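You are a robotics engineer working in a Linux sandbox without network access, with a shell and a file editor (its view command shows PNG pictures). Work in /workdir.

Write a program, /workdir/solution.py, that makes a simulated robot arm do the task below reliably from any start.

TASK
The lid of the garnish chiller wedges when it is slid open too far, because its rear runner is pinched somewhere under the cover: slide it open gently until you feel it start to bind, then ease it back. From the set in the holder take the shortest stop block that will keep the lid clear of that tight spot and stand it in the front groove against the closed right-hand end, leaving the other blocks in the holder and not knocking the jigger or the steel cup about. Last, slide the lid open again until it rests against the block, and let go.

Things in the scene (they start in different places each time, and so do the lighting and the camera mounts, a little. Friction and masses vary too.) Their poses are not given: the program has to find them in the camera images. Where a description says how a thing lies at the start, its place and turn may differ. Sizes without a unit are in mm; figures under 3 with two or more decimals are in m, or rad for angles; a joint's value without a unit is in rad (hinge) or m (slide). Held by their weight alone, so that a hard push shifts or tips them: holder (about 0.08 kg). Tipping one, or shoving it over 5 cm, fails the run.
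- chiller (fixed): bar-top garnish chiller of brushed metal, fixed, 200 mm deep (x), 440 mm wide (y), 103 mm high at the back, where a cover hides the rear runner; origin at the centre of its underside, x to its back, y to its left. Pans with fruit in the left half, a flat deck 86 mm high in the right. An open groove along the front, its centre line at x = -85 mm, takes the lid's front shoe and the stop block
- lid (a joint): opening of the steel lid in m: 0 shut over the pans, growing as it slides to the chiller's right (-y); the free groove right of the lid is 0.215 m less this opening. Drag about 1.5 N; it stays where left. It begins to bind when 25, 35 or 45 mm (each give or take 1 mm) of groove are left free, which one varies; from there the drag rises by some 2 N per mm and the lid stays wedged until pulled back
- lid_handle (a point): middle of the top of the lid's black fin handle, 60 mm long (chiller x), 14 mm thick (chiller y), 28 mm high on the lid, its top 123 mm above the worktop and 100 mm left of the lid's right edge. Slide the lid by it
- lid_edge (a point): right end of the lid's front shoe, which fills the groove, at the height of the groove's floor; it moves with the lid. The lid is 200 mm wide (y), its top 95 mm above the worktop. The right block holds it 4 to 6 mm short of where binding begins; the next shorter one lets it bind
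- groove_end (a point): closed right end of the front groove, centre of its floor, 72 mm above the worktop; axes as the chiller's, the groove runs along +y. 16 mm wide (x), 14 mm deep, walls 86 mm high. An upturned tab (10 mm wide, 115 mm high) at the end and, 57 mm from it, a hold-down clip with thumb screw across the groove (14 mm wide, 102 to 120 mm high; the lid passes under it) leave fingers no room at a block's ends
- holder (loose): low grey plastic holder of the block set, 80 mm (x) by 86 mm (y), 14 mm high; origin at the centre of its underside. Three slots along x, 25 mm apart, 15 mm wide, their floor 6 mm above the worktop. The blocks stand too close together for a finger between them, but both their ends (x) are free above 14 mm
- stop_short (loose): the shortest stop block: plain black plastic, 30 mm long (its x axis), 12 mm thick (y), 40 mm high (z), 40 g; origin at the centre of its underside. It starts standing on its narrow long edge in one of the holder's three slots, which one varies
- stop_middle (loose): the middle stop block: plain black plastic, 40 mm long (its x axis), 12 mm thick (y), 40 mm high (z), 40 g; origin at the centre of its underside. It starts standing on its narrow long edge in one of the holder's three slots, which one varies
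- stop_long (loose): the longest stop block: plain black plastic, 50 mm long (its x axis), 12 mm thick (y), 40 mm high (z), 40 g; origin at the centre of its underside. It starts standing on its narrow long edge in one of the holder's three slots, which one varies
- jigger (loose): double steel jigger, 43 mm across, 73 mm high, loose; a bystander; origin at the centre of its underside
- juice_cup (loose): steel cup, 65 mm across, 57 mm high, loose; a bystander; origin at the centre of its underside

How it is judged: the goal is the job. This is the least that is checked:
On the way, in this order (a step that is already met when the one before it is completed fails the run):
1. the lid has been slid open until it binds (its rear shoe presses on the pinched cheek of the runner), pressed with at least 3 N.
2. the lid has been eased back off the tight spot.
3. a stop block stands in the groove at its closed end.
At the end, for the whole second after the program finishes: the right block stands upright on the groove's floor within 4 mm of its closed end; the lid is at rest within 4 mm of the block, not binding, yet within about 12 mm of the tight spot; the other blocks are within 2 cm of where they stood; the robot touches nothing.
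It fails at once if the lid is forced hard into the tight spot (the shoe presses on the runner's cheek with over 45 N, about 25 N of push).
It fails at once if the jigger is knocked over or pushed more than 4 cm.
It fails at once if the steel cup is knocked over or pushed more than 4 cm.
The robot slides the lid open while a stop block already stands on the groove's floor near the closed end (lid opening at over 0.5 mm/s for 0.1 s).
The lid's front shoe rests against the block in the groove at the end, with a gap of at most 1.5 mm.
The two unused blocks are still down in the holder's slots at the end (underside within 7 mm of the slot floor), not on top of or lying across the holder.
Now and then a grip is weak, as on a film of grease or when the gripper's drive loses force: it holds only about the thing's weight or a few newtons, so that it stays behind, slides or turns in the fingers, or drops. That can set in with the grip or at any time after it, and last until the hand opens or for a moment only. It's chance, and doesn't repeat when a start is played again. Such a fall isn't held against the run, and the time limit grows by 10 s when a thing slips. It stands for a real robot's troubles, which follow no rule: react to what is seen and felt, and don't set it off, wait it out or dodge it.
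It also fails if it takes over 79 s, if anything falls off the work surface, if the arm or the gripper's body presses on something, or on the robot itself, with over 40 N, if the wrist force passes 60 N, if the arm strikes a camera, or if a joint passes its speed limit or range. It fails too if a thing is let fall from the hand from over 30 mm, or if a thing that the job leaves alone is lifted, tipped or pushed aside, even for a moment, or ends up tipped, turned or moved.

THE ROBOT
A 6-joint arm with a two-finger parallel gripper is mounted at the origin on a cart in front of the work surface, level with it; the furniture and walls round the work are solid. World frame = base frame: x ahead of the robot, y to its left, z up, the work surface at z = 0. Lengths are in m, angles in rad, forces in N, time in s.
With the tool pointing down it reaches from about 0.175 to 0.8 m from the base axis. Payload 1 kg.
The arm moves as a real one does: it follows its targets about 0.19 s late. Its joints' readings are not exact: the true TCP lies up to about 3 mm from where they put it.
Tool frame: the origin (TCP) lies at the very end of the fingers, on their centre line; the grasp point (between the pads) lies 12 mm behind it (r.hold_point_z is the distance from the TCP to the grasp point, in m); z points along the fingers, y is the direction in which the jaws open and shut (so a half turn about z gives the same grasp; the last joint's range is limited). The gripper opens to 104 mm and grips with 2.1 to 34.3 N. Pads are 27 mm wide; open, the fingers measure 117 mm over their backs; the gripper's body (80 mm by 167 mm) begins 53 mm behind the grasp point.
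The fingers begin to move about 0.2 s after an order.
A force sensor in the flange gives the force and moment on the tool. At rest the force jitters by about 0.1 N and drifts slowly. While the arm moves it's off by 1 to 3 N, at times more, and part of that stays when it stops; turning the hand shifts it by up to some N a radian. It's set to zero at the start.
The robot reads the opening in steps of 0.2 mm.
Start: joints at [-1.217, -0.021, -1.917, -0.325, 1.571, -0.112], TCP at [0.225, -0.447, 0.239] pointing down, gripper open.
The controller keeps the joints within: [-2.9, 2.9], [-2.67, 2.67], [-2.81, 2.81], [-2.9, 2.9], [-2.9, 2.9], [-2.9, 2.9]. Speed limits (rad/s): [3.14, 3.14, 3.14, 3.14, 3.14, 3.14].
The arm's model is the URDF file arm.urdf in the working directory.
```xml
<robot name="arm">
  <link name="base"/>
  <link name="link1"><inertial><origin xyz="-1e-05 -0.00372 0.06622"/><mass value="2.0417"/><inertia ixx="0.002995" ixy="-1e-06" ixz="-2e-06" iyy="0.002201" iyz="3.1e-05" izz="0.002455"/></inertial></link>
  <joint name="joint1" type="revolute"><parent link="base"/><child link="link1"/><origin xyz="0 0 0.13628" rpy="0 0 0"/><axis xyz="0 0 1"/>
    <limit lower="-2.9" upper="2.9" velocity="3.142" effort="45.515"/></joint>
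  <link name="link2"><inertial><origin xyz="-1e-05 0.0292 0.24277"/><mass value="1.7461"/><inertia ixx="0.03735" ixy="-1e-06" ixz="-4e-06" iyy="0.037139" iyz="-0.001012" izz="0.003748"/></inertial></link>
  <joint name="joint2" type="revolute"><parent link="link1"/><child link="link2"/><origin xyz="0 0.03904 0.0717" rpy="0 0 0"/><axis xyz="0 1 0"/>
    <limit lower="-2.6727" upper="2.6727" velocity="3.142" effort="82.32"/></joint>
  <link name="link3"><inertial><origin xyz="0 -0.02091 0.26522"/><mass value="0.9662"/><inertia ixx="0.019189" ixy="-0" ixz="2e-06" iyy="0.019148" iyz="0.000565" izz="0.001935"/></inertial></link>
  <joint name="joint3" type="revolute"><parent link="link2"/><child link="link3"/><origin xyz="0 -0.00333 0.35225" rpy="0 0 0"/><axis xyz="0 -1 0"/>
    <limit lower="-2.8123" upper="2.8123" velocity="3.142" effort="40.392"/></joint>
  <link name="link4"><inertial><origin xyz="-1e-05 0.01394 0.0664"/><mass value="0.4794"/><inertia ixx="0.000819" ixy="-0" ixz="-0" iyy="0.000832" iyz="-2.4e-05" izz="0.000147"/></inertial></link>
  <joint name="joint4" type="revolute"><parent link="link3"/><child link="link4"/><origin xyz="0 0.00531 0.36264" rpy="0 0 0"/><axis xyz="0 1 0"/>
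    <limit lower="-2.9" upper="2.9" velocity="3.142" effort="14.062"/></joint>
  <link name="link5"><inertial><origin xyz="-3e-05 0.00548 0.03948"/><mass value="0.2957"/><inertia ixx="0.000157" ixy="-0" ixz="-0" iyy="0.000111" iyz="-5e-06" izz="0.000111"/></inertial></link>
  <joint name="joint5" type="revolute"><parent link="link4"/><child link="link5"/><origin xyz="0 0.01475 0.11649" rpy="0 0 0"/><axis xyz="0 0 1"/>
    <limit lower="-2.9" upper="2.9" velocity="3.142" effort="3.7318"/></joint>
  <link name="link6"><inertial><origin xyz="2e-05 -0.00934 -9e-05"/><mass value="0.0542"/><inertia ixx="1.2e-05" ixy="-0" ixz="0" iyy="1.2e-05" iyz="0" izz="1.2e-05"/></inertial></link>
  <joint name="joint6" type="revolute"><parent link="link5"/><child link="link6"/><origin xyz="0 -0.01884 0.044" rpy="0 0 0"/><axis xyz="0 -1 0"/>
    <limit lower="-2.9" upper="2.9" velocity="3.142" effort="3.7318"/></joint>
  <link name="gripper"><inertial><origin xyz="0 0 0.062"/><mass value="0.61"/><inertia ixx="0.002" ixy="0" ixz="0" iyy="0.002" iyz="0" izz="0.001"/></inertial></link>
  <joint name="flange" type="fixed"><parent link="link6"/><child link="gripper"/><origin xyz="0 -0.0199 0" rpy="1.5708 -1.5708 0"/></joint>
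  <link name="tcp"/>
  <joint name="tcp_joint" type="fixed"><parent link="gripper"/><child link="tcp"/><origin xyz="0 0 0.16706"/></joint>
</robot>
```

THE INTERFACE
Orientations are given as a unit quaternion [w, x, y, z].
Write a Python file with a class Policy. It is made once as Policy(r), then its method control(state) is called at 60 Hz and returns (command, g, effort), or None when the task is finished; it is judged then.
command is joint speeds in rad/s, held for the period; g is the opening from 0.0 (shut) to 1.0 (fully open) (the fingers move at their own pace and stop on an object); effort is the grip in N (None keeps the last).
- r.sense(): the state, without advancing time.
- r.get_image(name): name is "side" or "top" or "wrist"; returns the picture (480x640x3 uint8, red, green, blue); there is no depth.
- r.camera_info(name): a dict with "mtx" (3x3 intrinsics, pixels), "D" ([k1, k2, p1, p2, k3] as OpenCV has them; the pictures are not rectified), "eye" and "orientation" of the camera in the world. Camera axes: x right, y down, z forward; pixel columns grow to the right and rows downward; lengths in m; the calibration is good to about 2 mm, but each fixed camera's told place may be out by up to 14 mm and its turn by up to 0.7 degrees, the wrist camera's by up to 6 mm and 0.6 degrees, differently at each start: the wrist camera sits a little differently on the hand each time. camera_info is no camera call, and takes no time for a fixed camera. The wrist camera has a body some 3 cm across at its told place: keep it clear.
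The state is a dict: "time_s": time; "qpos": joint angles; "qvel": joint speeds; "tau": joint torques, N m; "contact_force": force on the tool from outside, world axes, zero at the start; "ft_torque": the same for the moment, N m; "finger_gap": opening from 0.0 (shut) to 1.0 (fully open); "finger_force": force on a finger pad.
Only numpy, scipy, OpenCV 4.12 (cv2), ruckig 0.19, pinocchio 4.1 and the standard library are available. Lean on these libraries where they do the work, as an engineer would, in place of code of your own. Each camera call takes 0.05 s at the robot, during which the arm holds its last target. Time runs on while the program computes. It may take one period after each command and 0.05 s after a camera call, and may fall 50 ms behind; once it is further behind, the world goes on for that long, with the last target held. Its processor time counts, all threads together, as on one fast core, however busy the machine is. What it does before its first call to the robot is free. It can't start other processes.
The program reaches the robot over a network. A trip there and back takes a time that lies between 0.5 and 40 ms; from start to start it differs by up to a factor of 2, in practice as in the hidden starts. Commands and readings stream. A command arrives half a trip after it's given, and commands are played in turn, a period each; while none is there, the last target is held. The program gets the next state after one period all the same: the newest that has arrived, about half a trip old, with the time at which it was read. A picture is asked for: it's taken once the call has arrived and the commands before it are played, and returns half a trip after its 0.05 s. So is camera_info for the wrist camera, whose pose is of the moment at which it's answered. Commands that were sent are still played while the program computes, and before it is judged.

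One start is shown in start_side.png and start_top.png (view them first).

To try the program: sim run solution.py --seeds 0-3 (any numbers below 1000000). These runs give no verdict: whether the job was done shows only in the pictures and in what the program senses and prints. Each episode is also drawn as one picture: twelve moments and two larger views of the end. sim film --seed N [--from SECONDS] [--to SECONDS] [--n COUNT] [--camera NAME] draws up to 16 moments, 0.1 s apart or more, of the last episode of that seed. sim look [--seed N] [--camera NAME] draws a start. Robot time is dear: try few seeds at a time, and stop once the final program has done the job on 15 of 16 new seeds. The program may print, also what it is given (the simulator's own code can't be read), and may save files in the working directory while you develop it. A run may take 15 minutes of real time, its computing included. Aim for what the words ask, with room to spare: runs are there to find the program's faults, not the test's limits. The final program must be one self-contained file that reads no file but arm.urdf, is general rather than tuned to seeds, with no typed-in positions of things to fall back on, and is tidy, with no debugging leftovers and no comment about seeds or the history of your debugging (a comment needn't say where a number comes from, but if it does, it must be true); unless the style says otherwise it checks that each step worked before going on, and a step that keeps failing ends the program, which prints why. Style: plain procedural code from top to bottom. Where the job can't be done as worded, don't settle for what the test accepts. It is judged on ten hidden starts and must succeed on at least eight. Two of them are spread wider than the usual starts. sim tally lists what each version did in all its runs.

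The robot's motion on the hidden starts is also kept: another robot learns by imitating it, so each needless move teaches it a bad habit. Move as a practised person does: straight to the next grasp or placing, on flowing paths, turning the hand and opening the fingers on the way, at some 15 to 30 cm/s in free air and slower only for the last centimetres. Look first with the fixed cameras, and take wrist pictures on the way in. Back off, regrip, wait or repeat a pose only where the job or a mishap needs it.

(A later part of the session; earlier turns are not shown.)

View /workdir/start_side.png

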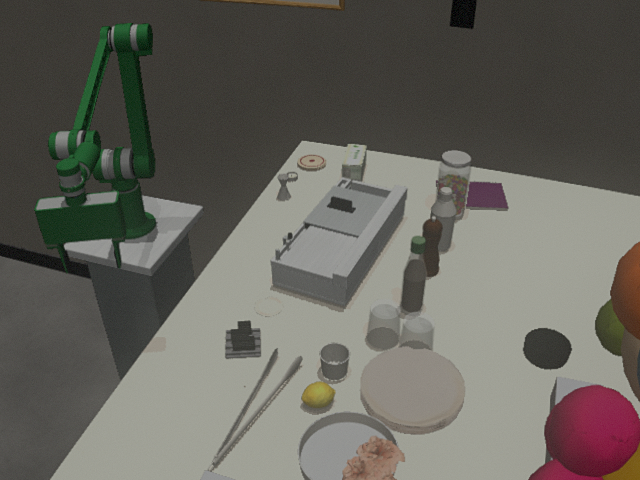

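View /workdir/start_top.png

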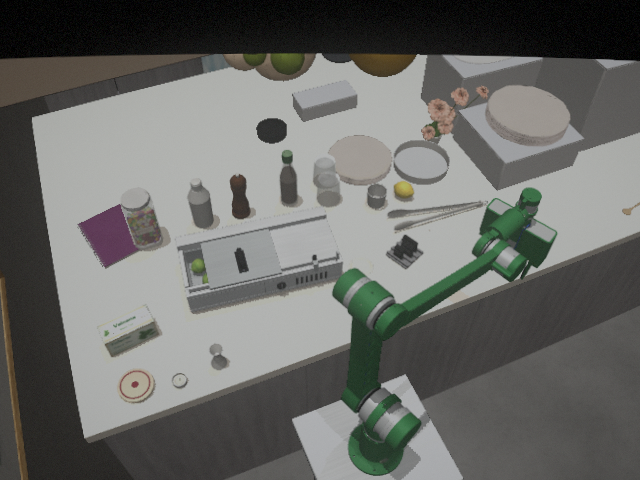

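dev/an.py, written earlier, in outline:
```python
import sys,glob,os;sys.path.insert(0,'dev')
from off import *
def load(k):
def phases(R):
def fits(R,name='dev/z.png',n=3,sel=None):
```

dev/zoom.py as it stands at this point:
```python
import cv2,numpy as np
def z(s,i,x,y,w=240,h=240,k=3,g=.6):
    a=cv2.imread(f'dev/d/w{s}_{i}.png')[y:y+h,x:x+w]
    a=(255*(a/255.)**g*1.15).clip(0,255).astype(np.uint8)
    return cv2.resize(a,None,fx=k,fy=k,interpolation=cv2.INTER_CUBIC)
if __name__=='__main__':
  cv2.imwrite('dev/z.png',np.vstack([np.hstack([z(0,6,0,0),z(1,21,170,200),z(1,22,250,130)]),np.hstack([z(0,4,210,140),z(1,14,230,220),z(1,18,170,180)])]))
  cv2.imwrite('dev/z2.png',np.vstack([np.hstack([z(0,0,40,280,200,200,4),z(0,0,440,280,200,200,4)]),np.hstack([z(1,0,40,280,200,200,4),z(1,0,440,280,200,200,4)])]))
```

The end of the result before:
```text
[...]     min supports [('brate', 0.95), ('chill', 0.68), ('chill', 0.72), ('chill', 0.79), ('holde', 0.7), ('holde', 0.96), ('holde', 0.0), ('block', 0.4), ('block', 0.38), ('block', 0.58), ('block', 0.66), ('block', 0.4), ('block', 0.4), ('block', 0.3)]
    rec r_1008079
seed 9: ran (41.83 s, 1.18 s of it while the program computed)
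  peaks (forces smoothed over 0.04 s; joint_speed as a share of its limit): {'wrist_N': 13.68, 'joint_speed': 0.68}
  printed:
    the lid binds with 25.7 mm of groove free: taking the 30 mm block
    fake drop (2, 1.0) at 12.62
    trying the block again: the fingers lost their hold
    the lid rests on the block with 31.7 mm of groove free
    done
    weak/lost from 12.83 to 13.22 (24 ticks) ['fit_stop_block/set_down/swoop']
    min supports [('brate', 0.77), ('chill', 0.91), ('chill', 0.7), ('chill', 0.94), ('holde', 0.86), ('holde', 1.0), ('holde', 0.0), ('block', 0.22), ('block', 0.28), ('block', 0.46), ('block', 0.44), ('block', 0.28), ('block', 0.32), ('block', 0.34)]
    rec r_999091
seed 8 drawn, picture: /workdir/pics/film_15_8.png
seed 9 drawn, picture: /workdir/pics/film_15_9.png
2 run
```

```bash
cd /workdir; cat >> dev/an.py <<'E'
def best(R,name='dev/z.png',n=4,start=2):
    ims=[]
    for p in range(start,len(R['pics'])):
        fs=[f for f in R['fits'] if f['pic']==p];cam,im,a,b=R['pics'][p]
        if not fs:continue
        bl=[f for f in fs if f['who'] in('fit_block','support')]
        f=max(bl,key=lambda f:f['sup'][0]) if bl else fs[-1]
        print(p,'t %.1f'%a['time_s'],f['who'],[round(float(g['sup'][0]),2) for g in fs],(f['scene'][0][1][:3,3]*1000).round(1),f['scene'][0][1][2,:3].round(2))
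        o=draw(im,S.make_lens(R[cam]),f['T'],f['scene'],f['clear'],k=.75);cv2.putText(o,'%d t%.1f %s'%(p,a['time_s'],f['who']),(8,24),0,.7,(255,0,0),2);ims.append(o)
    sheet(ims,name,n)
E
python3 - <<'E'
import sys;sys.path.insert(0,'dev');sys.argv=['x']
from an import *
R=load('1008079');phases(R);best(R);R=load('999091');best(R,'dev/z2.png')
E
```

View /workdir/dev/z.png

View /workdir/dev/z2.png

```text
  0.00 sight_chiller/swoop [ 224.1 -444.5  235.1] [0. 0. 0.] gap 104.0
  2.44 work_lid/take_handle/swoop [521.9 -21.  229.3] [ 7.8 -0.2  0. ] gap 44.0
  3.49 work_lid/take_handle/grip [566.6 106.  111.1] [8.7 0.4 0.2] gap 44.0
  3.91 work_lid/feel_for_bind/slide_open/push [567.3 102.3 103.7] [6.7 0.9 2.8] gap 13.9
  6.44 work_lid/feel_for_bind/move [580.7  -8.  103.6] [11.1  6.3  2.6] gap 14.1
  7.14 work_lid/let_go_of_handle/release [575.7  32.8 103.5] [ 8.2 -1.2  5.6] gap 14.1
  7.38 work_lid/let_go_of_handle/rise [574.1  42.  102.9] [ 9.1 -0.6  0.1] gap 16.2
  7.64 sight_holder/swoop [571.   46.8 103.9] [ 8.6  0.5 -0.9] gap 43.8
  9.21 sight_holder [ 497.8 -242.4  160.8] [-0.2  0.8 -1.3] gap 54.1
  9.29 fit_stop_block/pick/swoop [ 492.4 -262.3  160.8] [0.8 0.7 0.9] gap 54.1
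 10.45 fit_stop_block/pick/grip [ 483.5 -324.2   26.2] [-1.2  1.1  0.5] gap 54.1
 10.83 fit_stop_block/set_down/rise [ 484.3 -322.6   23.4] [-1.6  1.1  1.3] gap 29.9
 11.18 fit_stop_block/set_down/swoop [ 482.4 -321.3   32.5] [-1.7  0.8 -0.9] gap 29.9
 12.33 fit_stop_block/set_down/push [ 574.7 -133.9  157.9] [6.6 1.4 1.5] gap 31.4
 12.45 fit_stop_block/halt [ 586.1 -113.9  154.4] [ 9.3 -0.9  2. ] gap 23.6
 12.60 fit_stop_block/find_block/release [ 593.9 -103.3  140.5] [ 8.5 -0.2  0.1] gap 1.3
 12.83 fit_stop_block/find_block/rise [ 595.6 -102.3  128.4] [9.4 0.3 1.2] gap 2.5
 13.03 fit_stop_block/find_block/move [ 595.4 -102.4  132.6] [ 9.3  0.4 -0.8] gap 48.6
 14.91 fit_stop_block/pick/swoop [ 595.7 -103.6  270. ] [-2.4  1.6 -1. ] gap 54.1
 17.34 fit_stop_block/pick/grip [ 571.  -170.8   20.8] [ 1.2 -0.8 -2.7] gap 21.9
 17.68 fit_stop_block/set_down/rise [ 571.1 -170.4   18.1] [ 0.7 -0.8 -2.3] gap 12.0
 18.19 fit_stop_block/halt [ 570.6 -168.2   56.9] [ 0.  -2.3 -4.1] gap 5.0
 18.44 fit_stop_block/find_block/release [ 571.5 -168.7  107.6] [ 1.2 -1.8 -3.1] gap 0.4
 18.68 fit_stop_block/find_block/rise [ 571.4 -168.7  124.6] [ 0.8 -0.9 -3.9] gap 2.5
 19.14 fit_stop_block/find_block/move [ 569.5 -168.5  108.5] [ 0.3 -1.4 -3.9] gap 53.9
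 20.41 fit_stop_block/pick/swoop [ 571.9 -168.2  160.2] [ 0.4 -0.6  0.2] gap 54.1
 22.73 fit_stop_block/pick/grip [ 570.5 -170.8   21. ] [ 0.5 -1.3 -2.9] gap 36.0
 23.12 fit_stop_block/set_down/rise [ 570.5 -170.3   18. ] [ 0.8 -0.9 -1.9] gap 12.0
 23.85 fit_stop_block/set_down/swoop [ 570.2 -169.7  103. ] [ 0.5 -1.5 -5.5] gap 12.0
 24.38 fit_stop_block/set_down/push [ 585.9 -131.2  156.5] [-2.4  0.  -3.2] gap 12.0
 25.40 fit_stop_block/set_down/release [ 596.  -103.2  104. ] [-3.5  1.8 -0.3] gap 12.0
 25.63 fit_stop_block/find_block/release [ 596.5 -103.6  103.6] [-0.2  0.6 -2.5] gap 14.1
 25.65 fit_stop_block/find_block/rise [ 596.2 -103.5  103.4] [-1.8  1.6 -2.8] gap 16.6
 25.98 fit_stop_block/find_block/move [ 594.2 -102.8  111. ] [-1.1  1.2 -3.3] gap 55.6
 27.28 fit_stop_block/take_by_faces/swoop [ 596.6 -101.3  160.5] [-1.5  1.8  0. ] gap 54.1
 27.92 fit_stop_block/take_by_faces/move [ 596.8 -103.2  142.3] [-2.5  1.6  1.2] gap 36.6
 28.23 fit_stop_block/take_by_faces/grip [ 596.1 -103.1  108.4] [-2.6  1.9  0.2] gap 36.0
 28.62 fit_stop_block/put_in_groove/rise [ 596.3 -103.2  103.8] [-1.7  2.1  0.8] gap 12.0
 28.73 fit_stop_block/put_in_groove/move [ 596.4 -103.2  103.8] [-2.6  2.1  1.4] gap 12.0
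 29.58 fit_stop_block/put_in_groove/push [ 537.8 -108.9  110.2] [-1.3  1.8 -0.4] gap 12.0
 30.08 fit_stop_block/put_in_groove/move [ 537.9 -108.2  102.5] [-9.1  3.9 12.1] gap 12.0
 30.77 fit_stop_block/put_in_groove/push [ 536.1 -107.5  102.2] [ 0.6  1.  -0.8] gap 12.0
 31.77 fit_stop_block/put_in_groove/send [ 539.3 -120.5  104.5] [-3.1  5.   1.7] gap 12.0
 31.96 fit_stop_block/put_in_groove/release [ 539.4 -120.6  104.4] [-5.2  8.3  3.2] gap 12.0
 32.19 fit_stop_block/check_block_in_groove/rise [ 539.1 -122.2  104.6] [-1.9  2.4  0.4] gap 14.1
 32.44 work_lid/take_handle/swoop [ 537.7 -122.5  106.7] [-1.6  1.4 -0.3] gap 43.6
 34.10 work_lid/take_handle/grip [574.9  43.6 111.8] [ 8.3 -0.8  0.3] gap 44.0
 34.52 work_lid/rest_lid_on_block/slide_open/push [575.   41.3 103.3] [7.9 0.6 1.7] gap 13.9
 35.60 work_lid/rest_lid_on_block/send [580.   -1.1 103.3] [9.1 5.8 5.7] gap 14.1
 35.75 work_lid/let_go_of_handle/release [580.1  -1.1 103.2] [7.  8.3 7.1] gap 14.1
 35.98 work_lid/let_go_of_handle/rise [579.6  -2.1 102.8] [10.3  1.6  1.9] gap 16.2
 36.25 work_lid/check_lid_on_block/move [577.3  -3.9 102.7] [ 8.9 -0.4 -0. ] gap 43.8
slow ticks [(0.0, 449), (2.4, 79), (3.2, 30), (9.2, 31), (9.3, 41), (10.0, 39), (13.4, 293), (14.9, 563), (16.9, 20), (20.4, 545), (22.3, 24), (27.3, 357), (27.9, 27), (30.1, 23), (32.4, 16), (33.8, 32)]
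2 t 2.4 fit_chiller [0.72] [600.9  76.7  -1.9] [0. 0. 1.]
3 t 3.2 fit_chiller [0.79] [600.3  75.3  -0.9] [0. 0. 1.]
4 t 9.2 fit_holder [0.72] [ 484.4 -324.2    0.3] [0. 0. 1.]
5 t 10.0 fit_holder [0.94] [ 485.2 -322.    -1. ] [0. 0. 1.]
6 t 13.4 fit_block [0.91, 0.4, 0.38, 0.58, 0.66, 0.4, 0.4, 0.3, 0.34, 0.3, 0.32] [608.6 -51.4 116.4] [-0.02  0.03  1.  ]
7 t 14.9 fit_block [0.0, 0.64, 0.6, 1.0, 0.98, 0.38, 0.44, 0.42, 0.42, 0.46, 0.58] [ 570.9 -170.1   19.8] [-0. -0.  1.]
8 t 16.9 fit_block [0.98] [ 570.9 -169.5   19.6] [-0. -0.  1.]
9 t 20.4 fit_block [0.9, 1.0, 1.0, 0.89, 0.95, 0.45, 0.46, 0.46, 0.48, 0.0, 0.0] [ 570.8 -170.4   20. ] [ 0. -0.  1.]
10 t 22.3 fit_block [0.96] [ 570.3 -169.7   19.7] [ 0. -0.  1.]
11 t 27.3 fit_block [0.0, 1.0, 1.0, 0.52, 0.66, 0.7, 0.84, 0.48, 0.46, 1.0, 1.0] [ 596.  -103.   105.8] [ 0. -0.  1.]
12 t 27.9 fit_block [1.0, 0.63] [ 596.1 -103.2  105.4] [ 0. -0.  1.]
13 t 30.1 support [1.0, 0.64] [ 537.3 -108.    89.9] [0. 0. 1.]
14 t 32.4 fit_block [0.94] [ 538.8 -120.5   90.9] [ 0. -0.  1.]
15 t 33.8 fit_chiller [0.71] [600.7  75.7  -1.3] [0. 0. 1.]
16 t 36.7 fit_chiller [0.68] [600.5  75.7  -1. ] [0. 0. 1.]
2 t 2.8 fit_chiller [0.7] [666.1 145.   -0.7] [0. 0. 1.]
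3 t 3.6 fit_chiller [0.94] [664.1 141.9  -0.5] [0. 0. 1.]
4 t 10.0 fit_holder [0.67] [ 622.7 -271.1    0.5] [0. 0. 1.]
5 t 10.8 fit_holder [0.93] [ 622.6 -270.3   -1.5] [0. 0. 1.]
6 t 14.2 fit_block [0.97, 0.22, 0.28, 0.46, 0.44, 0.28, 0.32, 0.34, 0.42, 0.24, 0.24] [ 705.4 -139.2   18.4] [ 0.    0.71 -0.71]
7 t 15.6 fit_block [0.0, 0.98, 1.0, 0.88, 0.98, 0.78, 1.0, 0.4, 0.44, 0.36, 0.36] [ 623.5 -108.7    6.5] [0.06 1.   0.05]
8 t 17.6 fit_block [0.82] [ 623.2 -107.8    5.2] [ 0.  1. -0.]
9 t 23.1 fit_block [0.92, 1.0, 1.0, 0.44, 0.74, 0.48, 0.54, 0.6, 0.6, 0.67, 0.62] [658.9 -36.2  92. ] [-0.  1.  0.]
10 t 24.5 fit_block [1.0, 0.68] [658.6 -35.6  91.1] [0. 1. 0.]
11 t 30.1 fit_block [0.9, 1.0, 1.0, 0.36, 0.46, 0.32, 0.42, 0.5, 0.68, 0.4, 0.42] [658.8 -36.2 106.4] [ 0. -0.  1.]
12 t 31.6 fit_block [1.0, 0.68] [658.7 -36.7 106.2] [ 0.   -0.01  1.  ]
13 t 36.0 fit_block [0.97] [601.5 -55.5  92.7] [ 0.   -0.02  1.  ]
14 t 37.3 fit_chiller [0.86] [664.3 140.8  -0.1] [0. 0. 1.]
15 t 40.4 fit_chiller [0.79] [664.4 140.8  -0. ] [0. 0. 1.]
```

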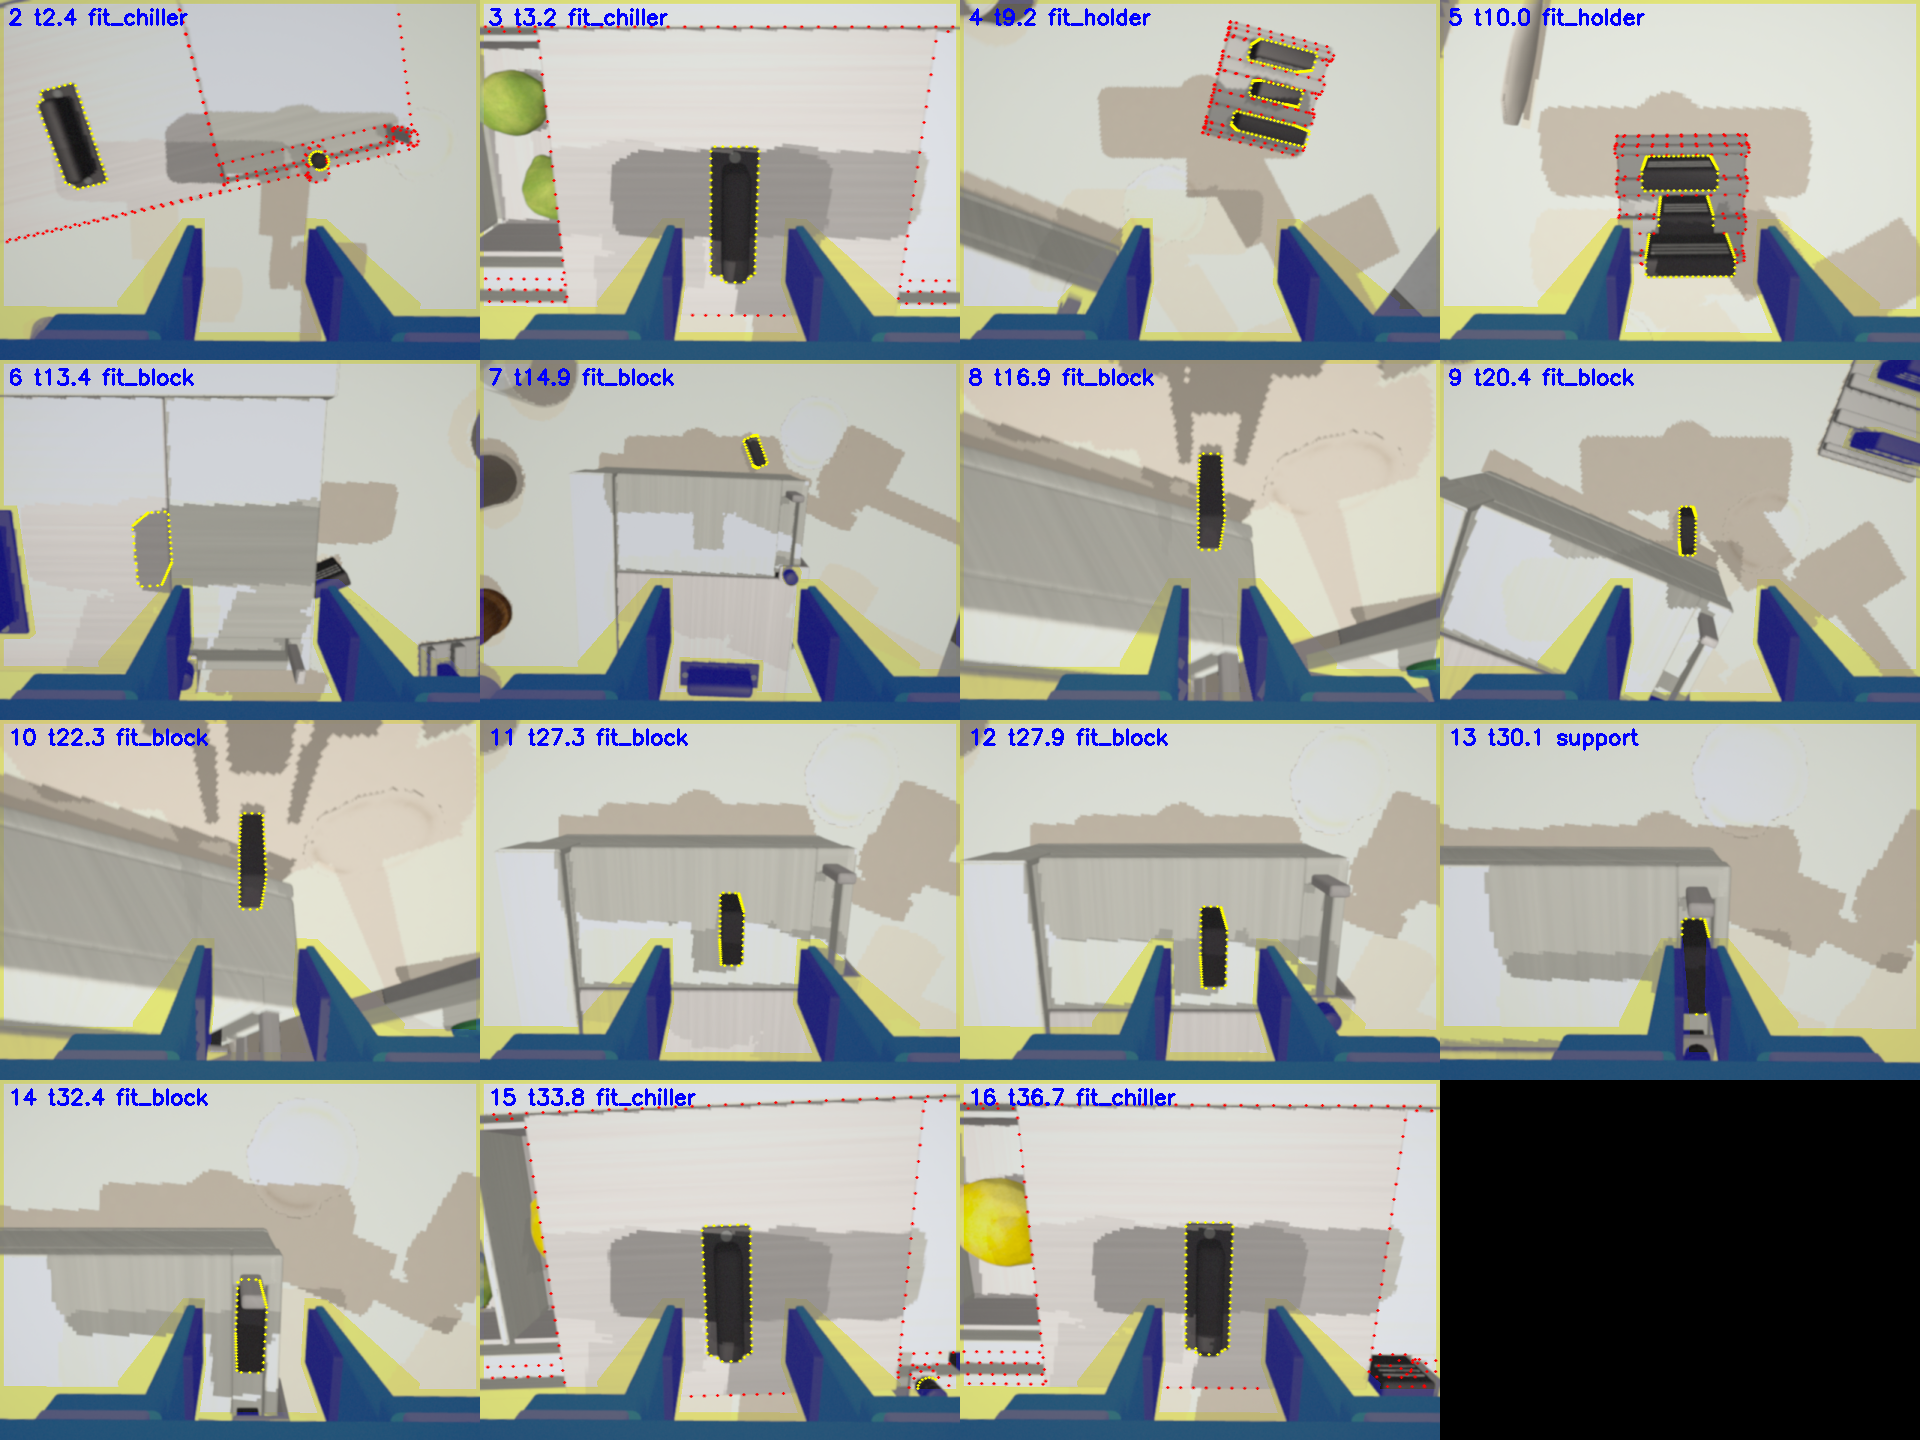

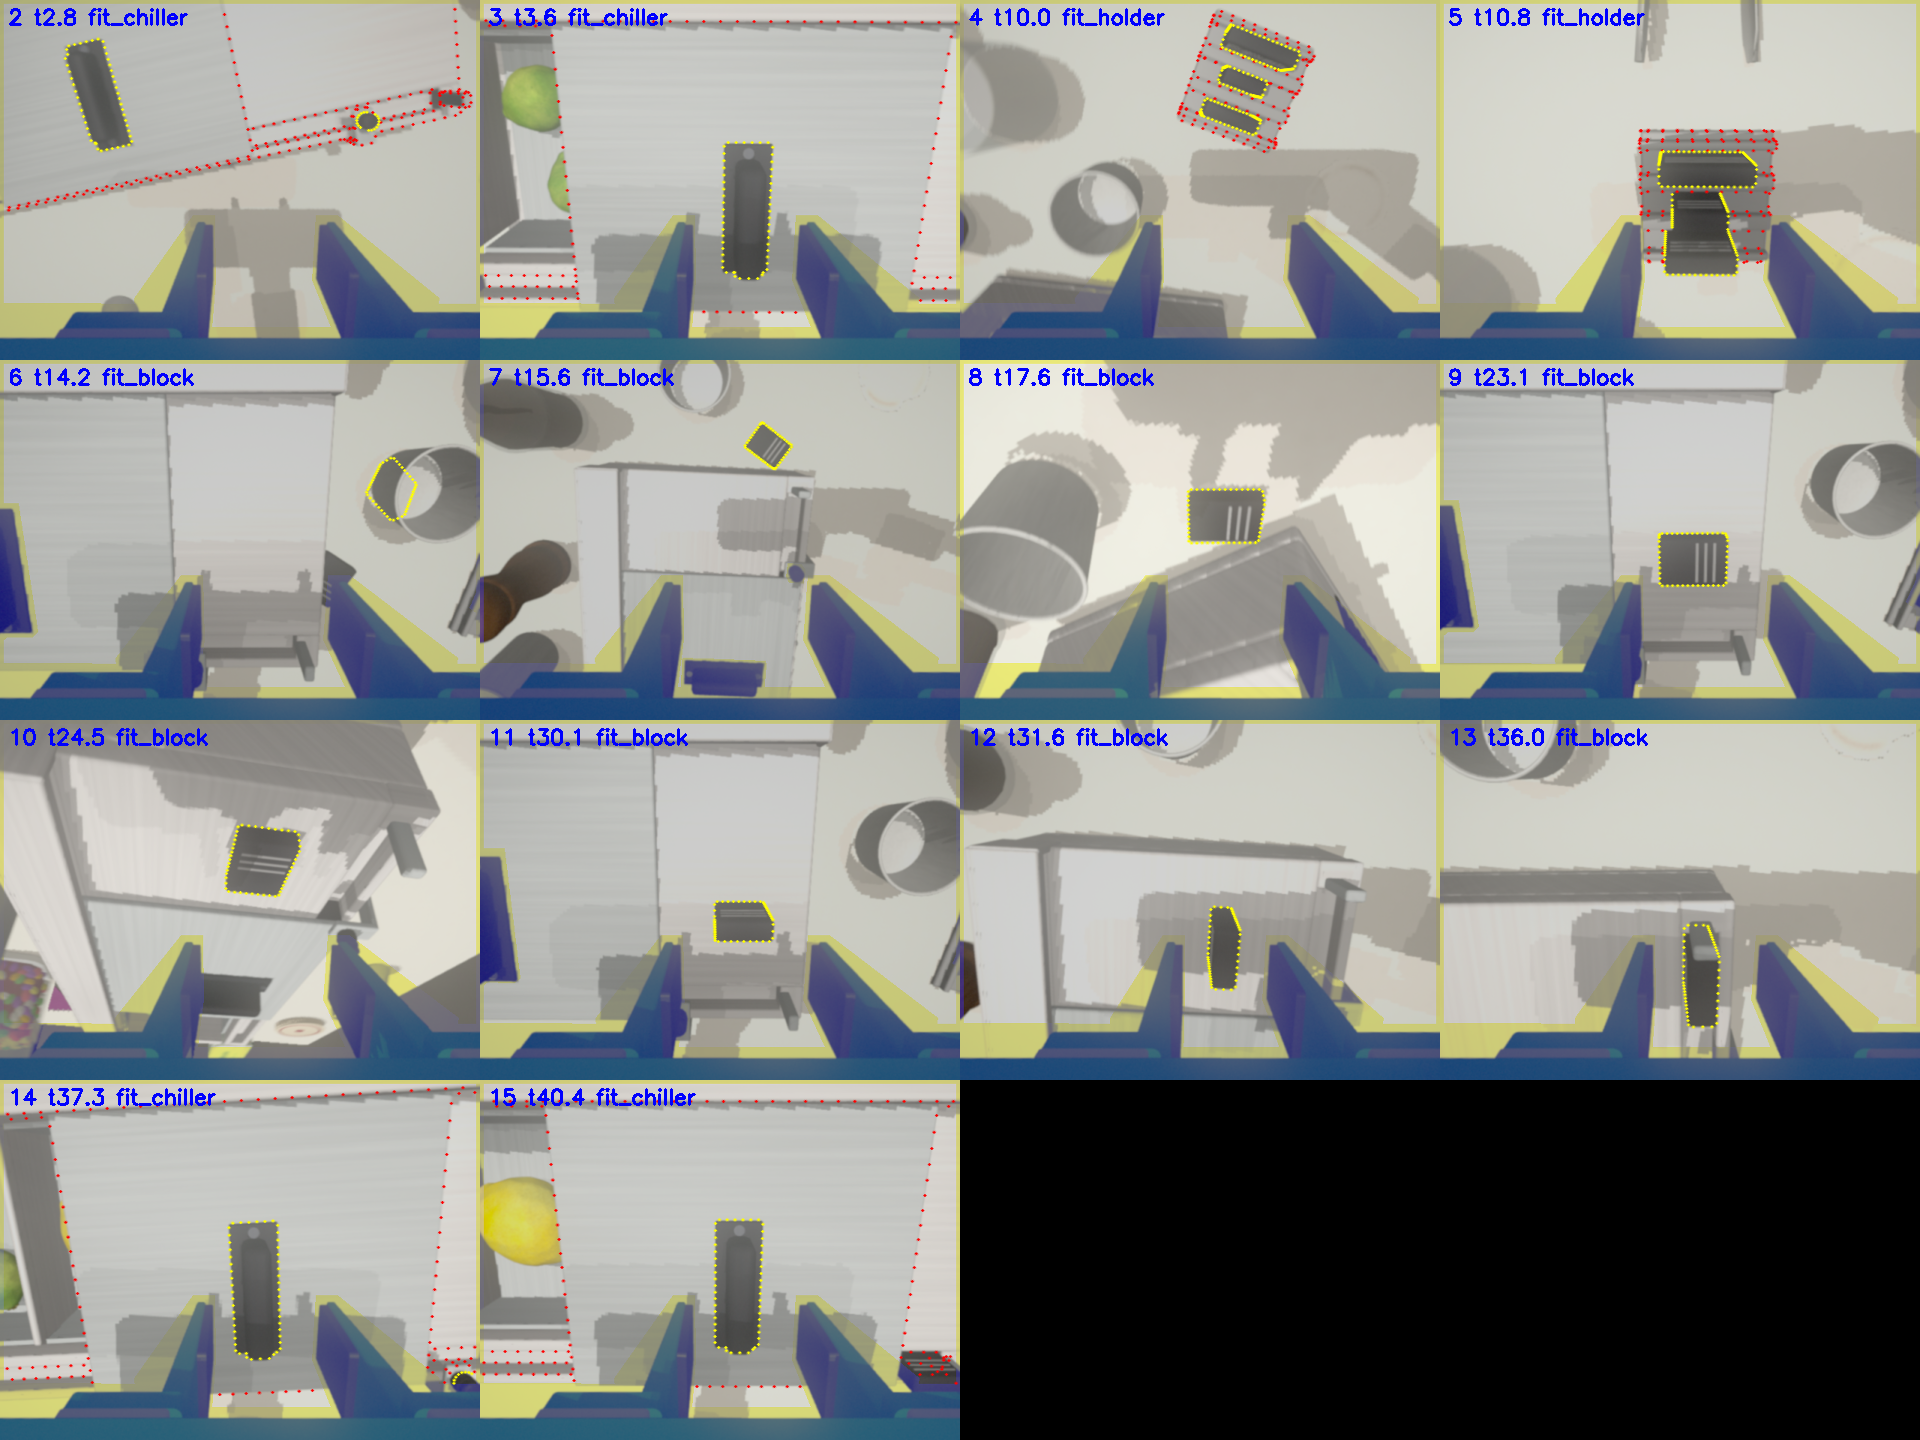

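```bash
cd /workdir; python3 - <<'E'
import sys;sys.path.insert(0,'dev');sys.argv=['x']
from an import *
for k in ('1008079','999091'):
    R=load(k);C=R['bot']['chiller']
    for f in R['fits']:
        if f['who']=='fit_chiller' and f['pic']>1:
            T=f['scene'][0][1];L=f['scene'][2][1];d=np.linalg.solve(C,T);print('  ',(d[:3,3]*1000).round(2),'handle y',S.local(C,L[:3,3])[1]*1000,'free',round(S.local(T,L[:3,3])[1]*1000+105,2),f['sup'])
    t=[l['st']['time_s'] for l in R['log'] if 'rest_lid' in l['w']];trace(R,t[0]-.3,t[0]+.1,4);trace(R,t[-1]-.4,t[-1]+.6,3)
    t=[l['st']['time_s'] for l in R['log'] if 'put_in_groove/send' in l['w']];trace(R,t[-1]-.4,t[-1]+.1,4)
    f=R['fits'][-1];cam,im,a,b=R['pics'][-1];cv2.imwrite('dev/z_%s.png'%k,cv2.resize((255*(im[280:480,440:640,::-1]/255.)**.6).astype(np.uint8),None,fx=4,fy=4,interpolation=2))
cv2.imwrite('dev/z.png',np.hstack([cv2.imread('dev/z_%s.png'%k) for k in ('1008079','999091')]))
E
```

View /workdir/dev/z.png

```text
   [ 0.52  0.88 -0.95] handle y 31.462909388787278 free 135.58 [0.72 1.   0.51 0.92]
   [-0.29 -0.4   0.1 ] handle y 30.164690961499147 free 135.57 [0.79 0.   0.89 0.94]
   [ 0.45  1.69 -0.92] handle y -29.009554956010955 free 74.3 [0.63 0.   0.5  0.  ]
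   [ 0.19 -0.   -0.33] handle y -30.771128970976918 free 74.23 [0.71 0.   1.   0.94]
   [-0. -0.  0.] handle y -73.84017252851784 free 31.16 [0.68 0.   0.94 0.92]
 34.23 [-29.4 -29.9 106.3] ref [-29.8 -30.8 103.7] F [ 8.5 -0.4  0.5] gap 44.0 0.0 grip
 34.30 [-29.3 -30.3 105.3] ref [-29.8 -30.8 103.7] F [ 9.  -0.5  0.5] gap 44.0 0.0 grip
 34.37 [-29.3 -30.7 104.7] ref [-29.8 -30.8 103.7] F [ 8.7 -0.8  0.6] gap 36.0 0.0 grip
 34.43 [-29.3 -31.  104.4] ref [-29.8 -30.8 103.7] F [ 8.7 -0.5  0.9] gap 19.6 0.0 grip
 34.50 [-29.3 -31.2 104.3] ref [-29.8 -30.8 103.7] F [7.8 0.2 2.1] gap 13.9 10.0 grip
 34.57 [-29.3 -31.2 104.3] ref [-29.8 -31.3 103.7] F [ 7.3 -0.6  2. ] gap 13.9 10.0 push
 35.35 [-29.3 -70.9 104.3] ref [-30.  -74.5 103.7] F [11.9  1.3  3.3] gap 14.1 10.0 push
 35.40 [-29.3 -71.8 104.3] ref [-30.  -75.5 103.7] F [12.2  1.1  3.2] gap 14.1 10.0 push
 35.45 [-29.3 -72.7 104.3] ref [-29.9 -76.5 103.7] F [11.7  1.5  3.7] gap 14.1 10.0 push
 35.50 [-29.3 -73.6 104.3] ref [-29.9 -77.6 103.7] F [12.3  1.2  3.4] gap 14.1 10.0 push
 35.55 [-29.3 -73.9 104.3] ref [-29.9 -78.6 103.7] F [10.9  3.2  5.1] gap 14.1 10.0 push
 35.60 [-29.3 -73.9 104.3] ref [-29.9 -79.6 103.7] F [9.7 4.7 5.7] gap 14.1 10.0 send
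 35.65 [-29.3 -73.9 104.2] ref [-30.  -80.1 103.7] F [8.8 5.6 6.3] gap 14.1 10.0 send
 35.70 [-29.3 -73.9 104.2] ref [-30.  -79.1 103.7] F [8.2 7.1 6.6] gap 14.1 10.0 send
 35.75 [-29.3 -73.9 104.2] ref [-29.8 -76.9 103.7] F [7.9 7.4 7.1] gap 14.1 10.0 release
 35.80 [-29.3 -73.9 104.2] ref [-29.7 -74.8 103.7] F [7.8 7.3 7. ] gap 14.1 10.0 release
 35.85 [-29.3 -73.9 104.2] ref [-29.7 -73.9 103.7] F [8.3 7.5 6.9] gap 14.1 10.0 release
 35.90 [-29.3 -73.9 104.2] ref [-29.7 -73.9 103.7] F [8.9 5.6 6.3] gap 14.1 10.0 release
 35.95 [-29.3 -73.9 104.2] ref [-29.7 -73.9 103.7] F [9.3 4.2 5.6] gap 14.1 10.0 release
 36.00 [-30.6 -76.1 103.2] ref [-29.7 -73.9 103.7] F [ 8.9 -1.   0.1] gap 18.7 0.0 rise
 36.05 [-31.2 -77.  102.1] ref [-29.7 -73.9 104.8] F [8.9 0.2 0.1] gap 29.7 0.0 rise
 36.10 [-31.5 -78.7 102. ] ref [-29.7 -73.9 108.2] F [ 8.6 -0.9  0.4] gap 38.9 0.0 rise
 36.15 [-31.4 -78.1 102. ] ref [-29.7 -73.9 114. ] F [ 8.7 -1.4 -0.2] gap 42.3 0.0 rise
 36.20 [-31.8 -77.  102. ] ref [-29.7 -73.9 122.3] F [ 8.8 -0.5  0.1] gap 43.4 0.0 rise
 36.25 [-32.4 -76.3 103.6] ref [-29.7 -73.9 132.1] F [ 8.7 -1.4 -0. ] gap 43.8 0.0 move
 36.30 [-32.1 -75.7 108. ] ref [-29.7 -73.9 141.9] F [ 8.7 -1.9 -0.2] gap 44.0 0.0 move
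 31.57 [ -84.6 -187.7  105.6] ref [ -84.9 -190.4  105.5] F [-1.6  2.9  0. ] gap 12.0 14.9 push
 31.64 [ -84.3 -187.7  105.5] ref [ -84.9 -191.2  105.5] F [-1.4  2.9 -0. ] gap 12.0 14.9 push
 31.71 [ -83.9 -187.6  105.5] ref [ -84.9 -192.   105.5] F [-1.5  3.   0.3] gap 12.0 14.9 push
 31.77 [ -83.8 -187.7  105.5] ref [ -84.9 -192.8  105.5] F [-2.5  5.3  1.7] gap 12.0 14.9 send
 31.84 [ -83.7 -187.8  105.4] ref [ -85.  -192.7  105.5] F [-3.4  7.5  2.7] gap 12.0 14.9 send
 31.91 [ -83.7 -187.8  105.4] ref [ -84.9 -190.3  105.5] F [-4.2  8.5  3.1] gap 12.0 14.9 send
 31.98 [ -83.7 -187.8  105.3] ref [ -84.8 -188.1  105.5] F [-4.3  8.8  3.3] gap 12.0 14.9 release
 32.04 [ -83.7 -187.8  105.4] ref [ -84.9 -187.7  105.5] F [-3.9  7.4  2.5] gap 12.0 14.9 release
   [ 2.11  4.06 -0.73] handle y 44.44365774815632 free 145.38 [0.7  0.78 0.53 0.82]
   [-0.17  1.16 -0.53] handle y 41.51572197467842 free 145.36 [0.94 0.   1.   0.94]
   [ 1.98  1.21 -0.63] handle y -25.94905910881081 free 77.84 [0.68 0.38 0.42 0.71]
   [ 1.19  1.29 -0.3 ] handle y -26.278534262706273 free 77.43 [0.68 0.   0.5  0.  ]
   [-0.12  0.01 -0.08] handle y -27.603262177554644 free 77.38 [0.86 0.12 0.83 0.94]
   [0. 0. 0.] handle y -73.3137500258729 free 31.69 [0.79 0.   0.94 0.96]
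 37.83 [-29.7 -26.7 105.8] ref [-30.1 -27.6 103.9] F [-0.9  3.8  0.2] gap 44.0 0.0 grip
 37.89 [-29.7 -27.  105.2] ref [-30.1 -27.6 103.9] F [-1.1  4.7  0.7] gap 41.9 0.0 grip
 37.96 [-29.7 -27.3 104.8] ref [-30.1 -27.6 103.9] F [-1.1  4.5  0.2] gap 28.4 0.0 grip
 38.02 [-29.7 -27.8 104.5] ref [-30.1 -27.6 103.9] F [-1.3  4.2  0.9] gap 13.9 10.0 grip
 38.09 [-29.7 -27.7 104.5] ref [-30.1 -27.7 103.9] F [-2.5  4.8  1.7] gap 13.9 10.0 push
 38.16 [-29.7 -27.7 104.5] ref [-29.5 -29.3 103.9] F [-2.3  4.3  1.4] gap 13.9 10.0 push
 39.08 [-29.5 -71.6 104.4] ref [-30.1 -76.7 103.9] F [-7.3  6.5  7.3] gap 13.9 10.0 push
 39.12 [-29.5 -72.5 104.4] ref [-30.1 -77.7 103.9] F [-6.   6.4  6.5] gap 13.9 10.0 push
 39.17 [-29.5 -73.4 104.4] ref [-30.1 -78.7 103.9] F [-6.4  6.1  6.5] gap 13.9 10.0 push
 39.23 [-29.5 -73.4 104.4] ref [-30.1 -79.7 103.9] F [-7.1  8.2  7.3] gap 13.9 10.0 push
 39.27 [-29.5 -73.4 104.4] ref [-30.1 -80.7 103.9] F [-7.3  9.4  7.2] gap 14.1 10.0 push
 39.33 [-29.4 -73.4 104.4] ref [-30.2 -81.5 103.9] F [-7.2 10.1  7. ] gap 14.1 10.0 send
 39.38 [-29.4 -73.4 104.3] ref [-30.3 -81.1 103.9] F [-7.5 11.1  7.5] gap 14.1 10.0 send
 39.42 [-29.4 -73.4 104.3] ref [-30.2 -78.9 103.9] F [-8.  11.6  7.3] gap 14.1 10.0 send
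 39.48 [-29.4 -73.3 104.3] ref [-30.1 -76.2 103.9] F [-8.1 11.8  7.9] gap 14.1 10.0 release
 39.52 [-29.4 -73.3 104.3] ref [-30.  -74.1 103.9] F [-8.2 11.7  7.3] gap 14.1 10.0 release
 39.58 [-29.4 -73.3 104.3] ref [-30.1 -73.4 103.9] F [-7.5 10.4  6.9] gap 14.1 10.0 release
 39.62 [-29.4 -73.4 104.3] ref [-30.1 -73.4 103.9] F [-6.3  8.2  6. ] gap 14.1 10.0 release
 39.67 [-29.4 -73.4 104.3] ref [-30.1 -73.4 103.9] F [-4.8  6.9  4.5] gap 14.1 10.0 release
 39.73 [-29.7 -75.1 104. ] ref [-30.1 -73.4 104. ] F [-1.   5.5 -0.8] gap 18.7 0.0 rise
 39.77 [-29.9 -75.5 103.7] ref [-30.1 -73.4 105.1] F [-1.3  4.8 -0.4] gap 29.7 0.0 rise
 39.83 [-29.9 -76.6 103.7] ref [-30.1 -73.4 108.4] F [-1.2  4.3 -0.1] gap 38.9 0.0 rise
 39.88 [-30.  -77.5 103.6] ref [-30.1 -73.4 114.2] F [-1.4  4.9  0.1] gap 42.3 0.0 rise
 39.92 [-30.8 -77.1 103.3] ref [-30.1 -73.4 122.5] F [-1.   4.3 -0.4] gap 43.4 0.0 rise
 39.98 [-31.7 -76.1 104.4] ref [-30.1 -73.4 132.2] F [-1.1  4.5 -0.9] gap 43.8 0.0 move
 40.02 [-32.  -75.8 108.2] ref [-30.1 -73.4 141.9] F [-1.4  4.4 -1.5] gap 44.0 0.0 move
 35.10 [ -84.8 -188.7   91.2] ref [ -85.2 -192.4   91.2] F [-1.1 -1.  -0.6] gap 12.0 15.0 push
 35.17 [ -84.6 -188.7   91.2] ref [ -85.3 -193.2   91.2] F [-1.  -0.5 -0.3] gap 12.0 15.0 push
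 35.23 [ -84.4 -188.7   91.2] ref [ -85.3 -194.    91.2] F [-1.5  0.9  0.1] gap 12.0 15.0 push
 35.30 [ -84.4 -188.7   91.2] ref [ -85.4 -194.6   91.2] F [-2.2  2.6  0.9] gap 12.0 15.0 send
 35.37 [ -84.3 -188.7   91.2] ref [ -85.4 -193.2   91.2] F [-2.8  4.1  1.6] gap 12.0 15.0 send
 35.43 [ -84.3 -188.7   91.2] ref [ -85.2 -190.3   91.2] F [-3.   5.4  1.4] gap 12.0 15.0 send
 35.50 [ -84.3 -188.7   91.2] ref [ -85.2 -188.8   91.2] F [-3.   5.1  1.1] gap 12.0 15.0 release
```

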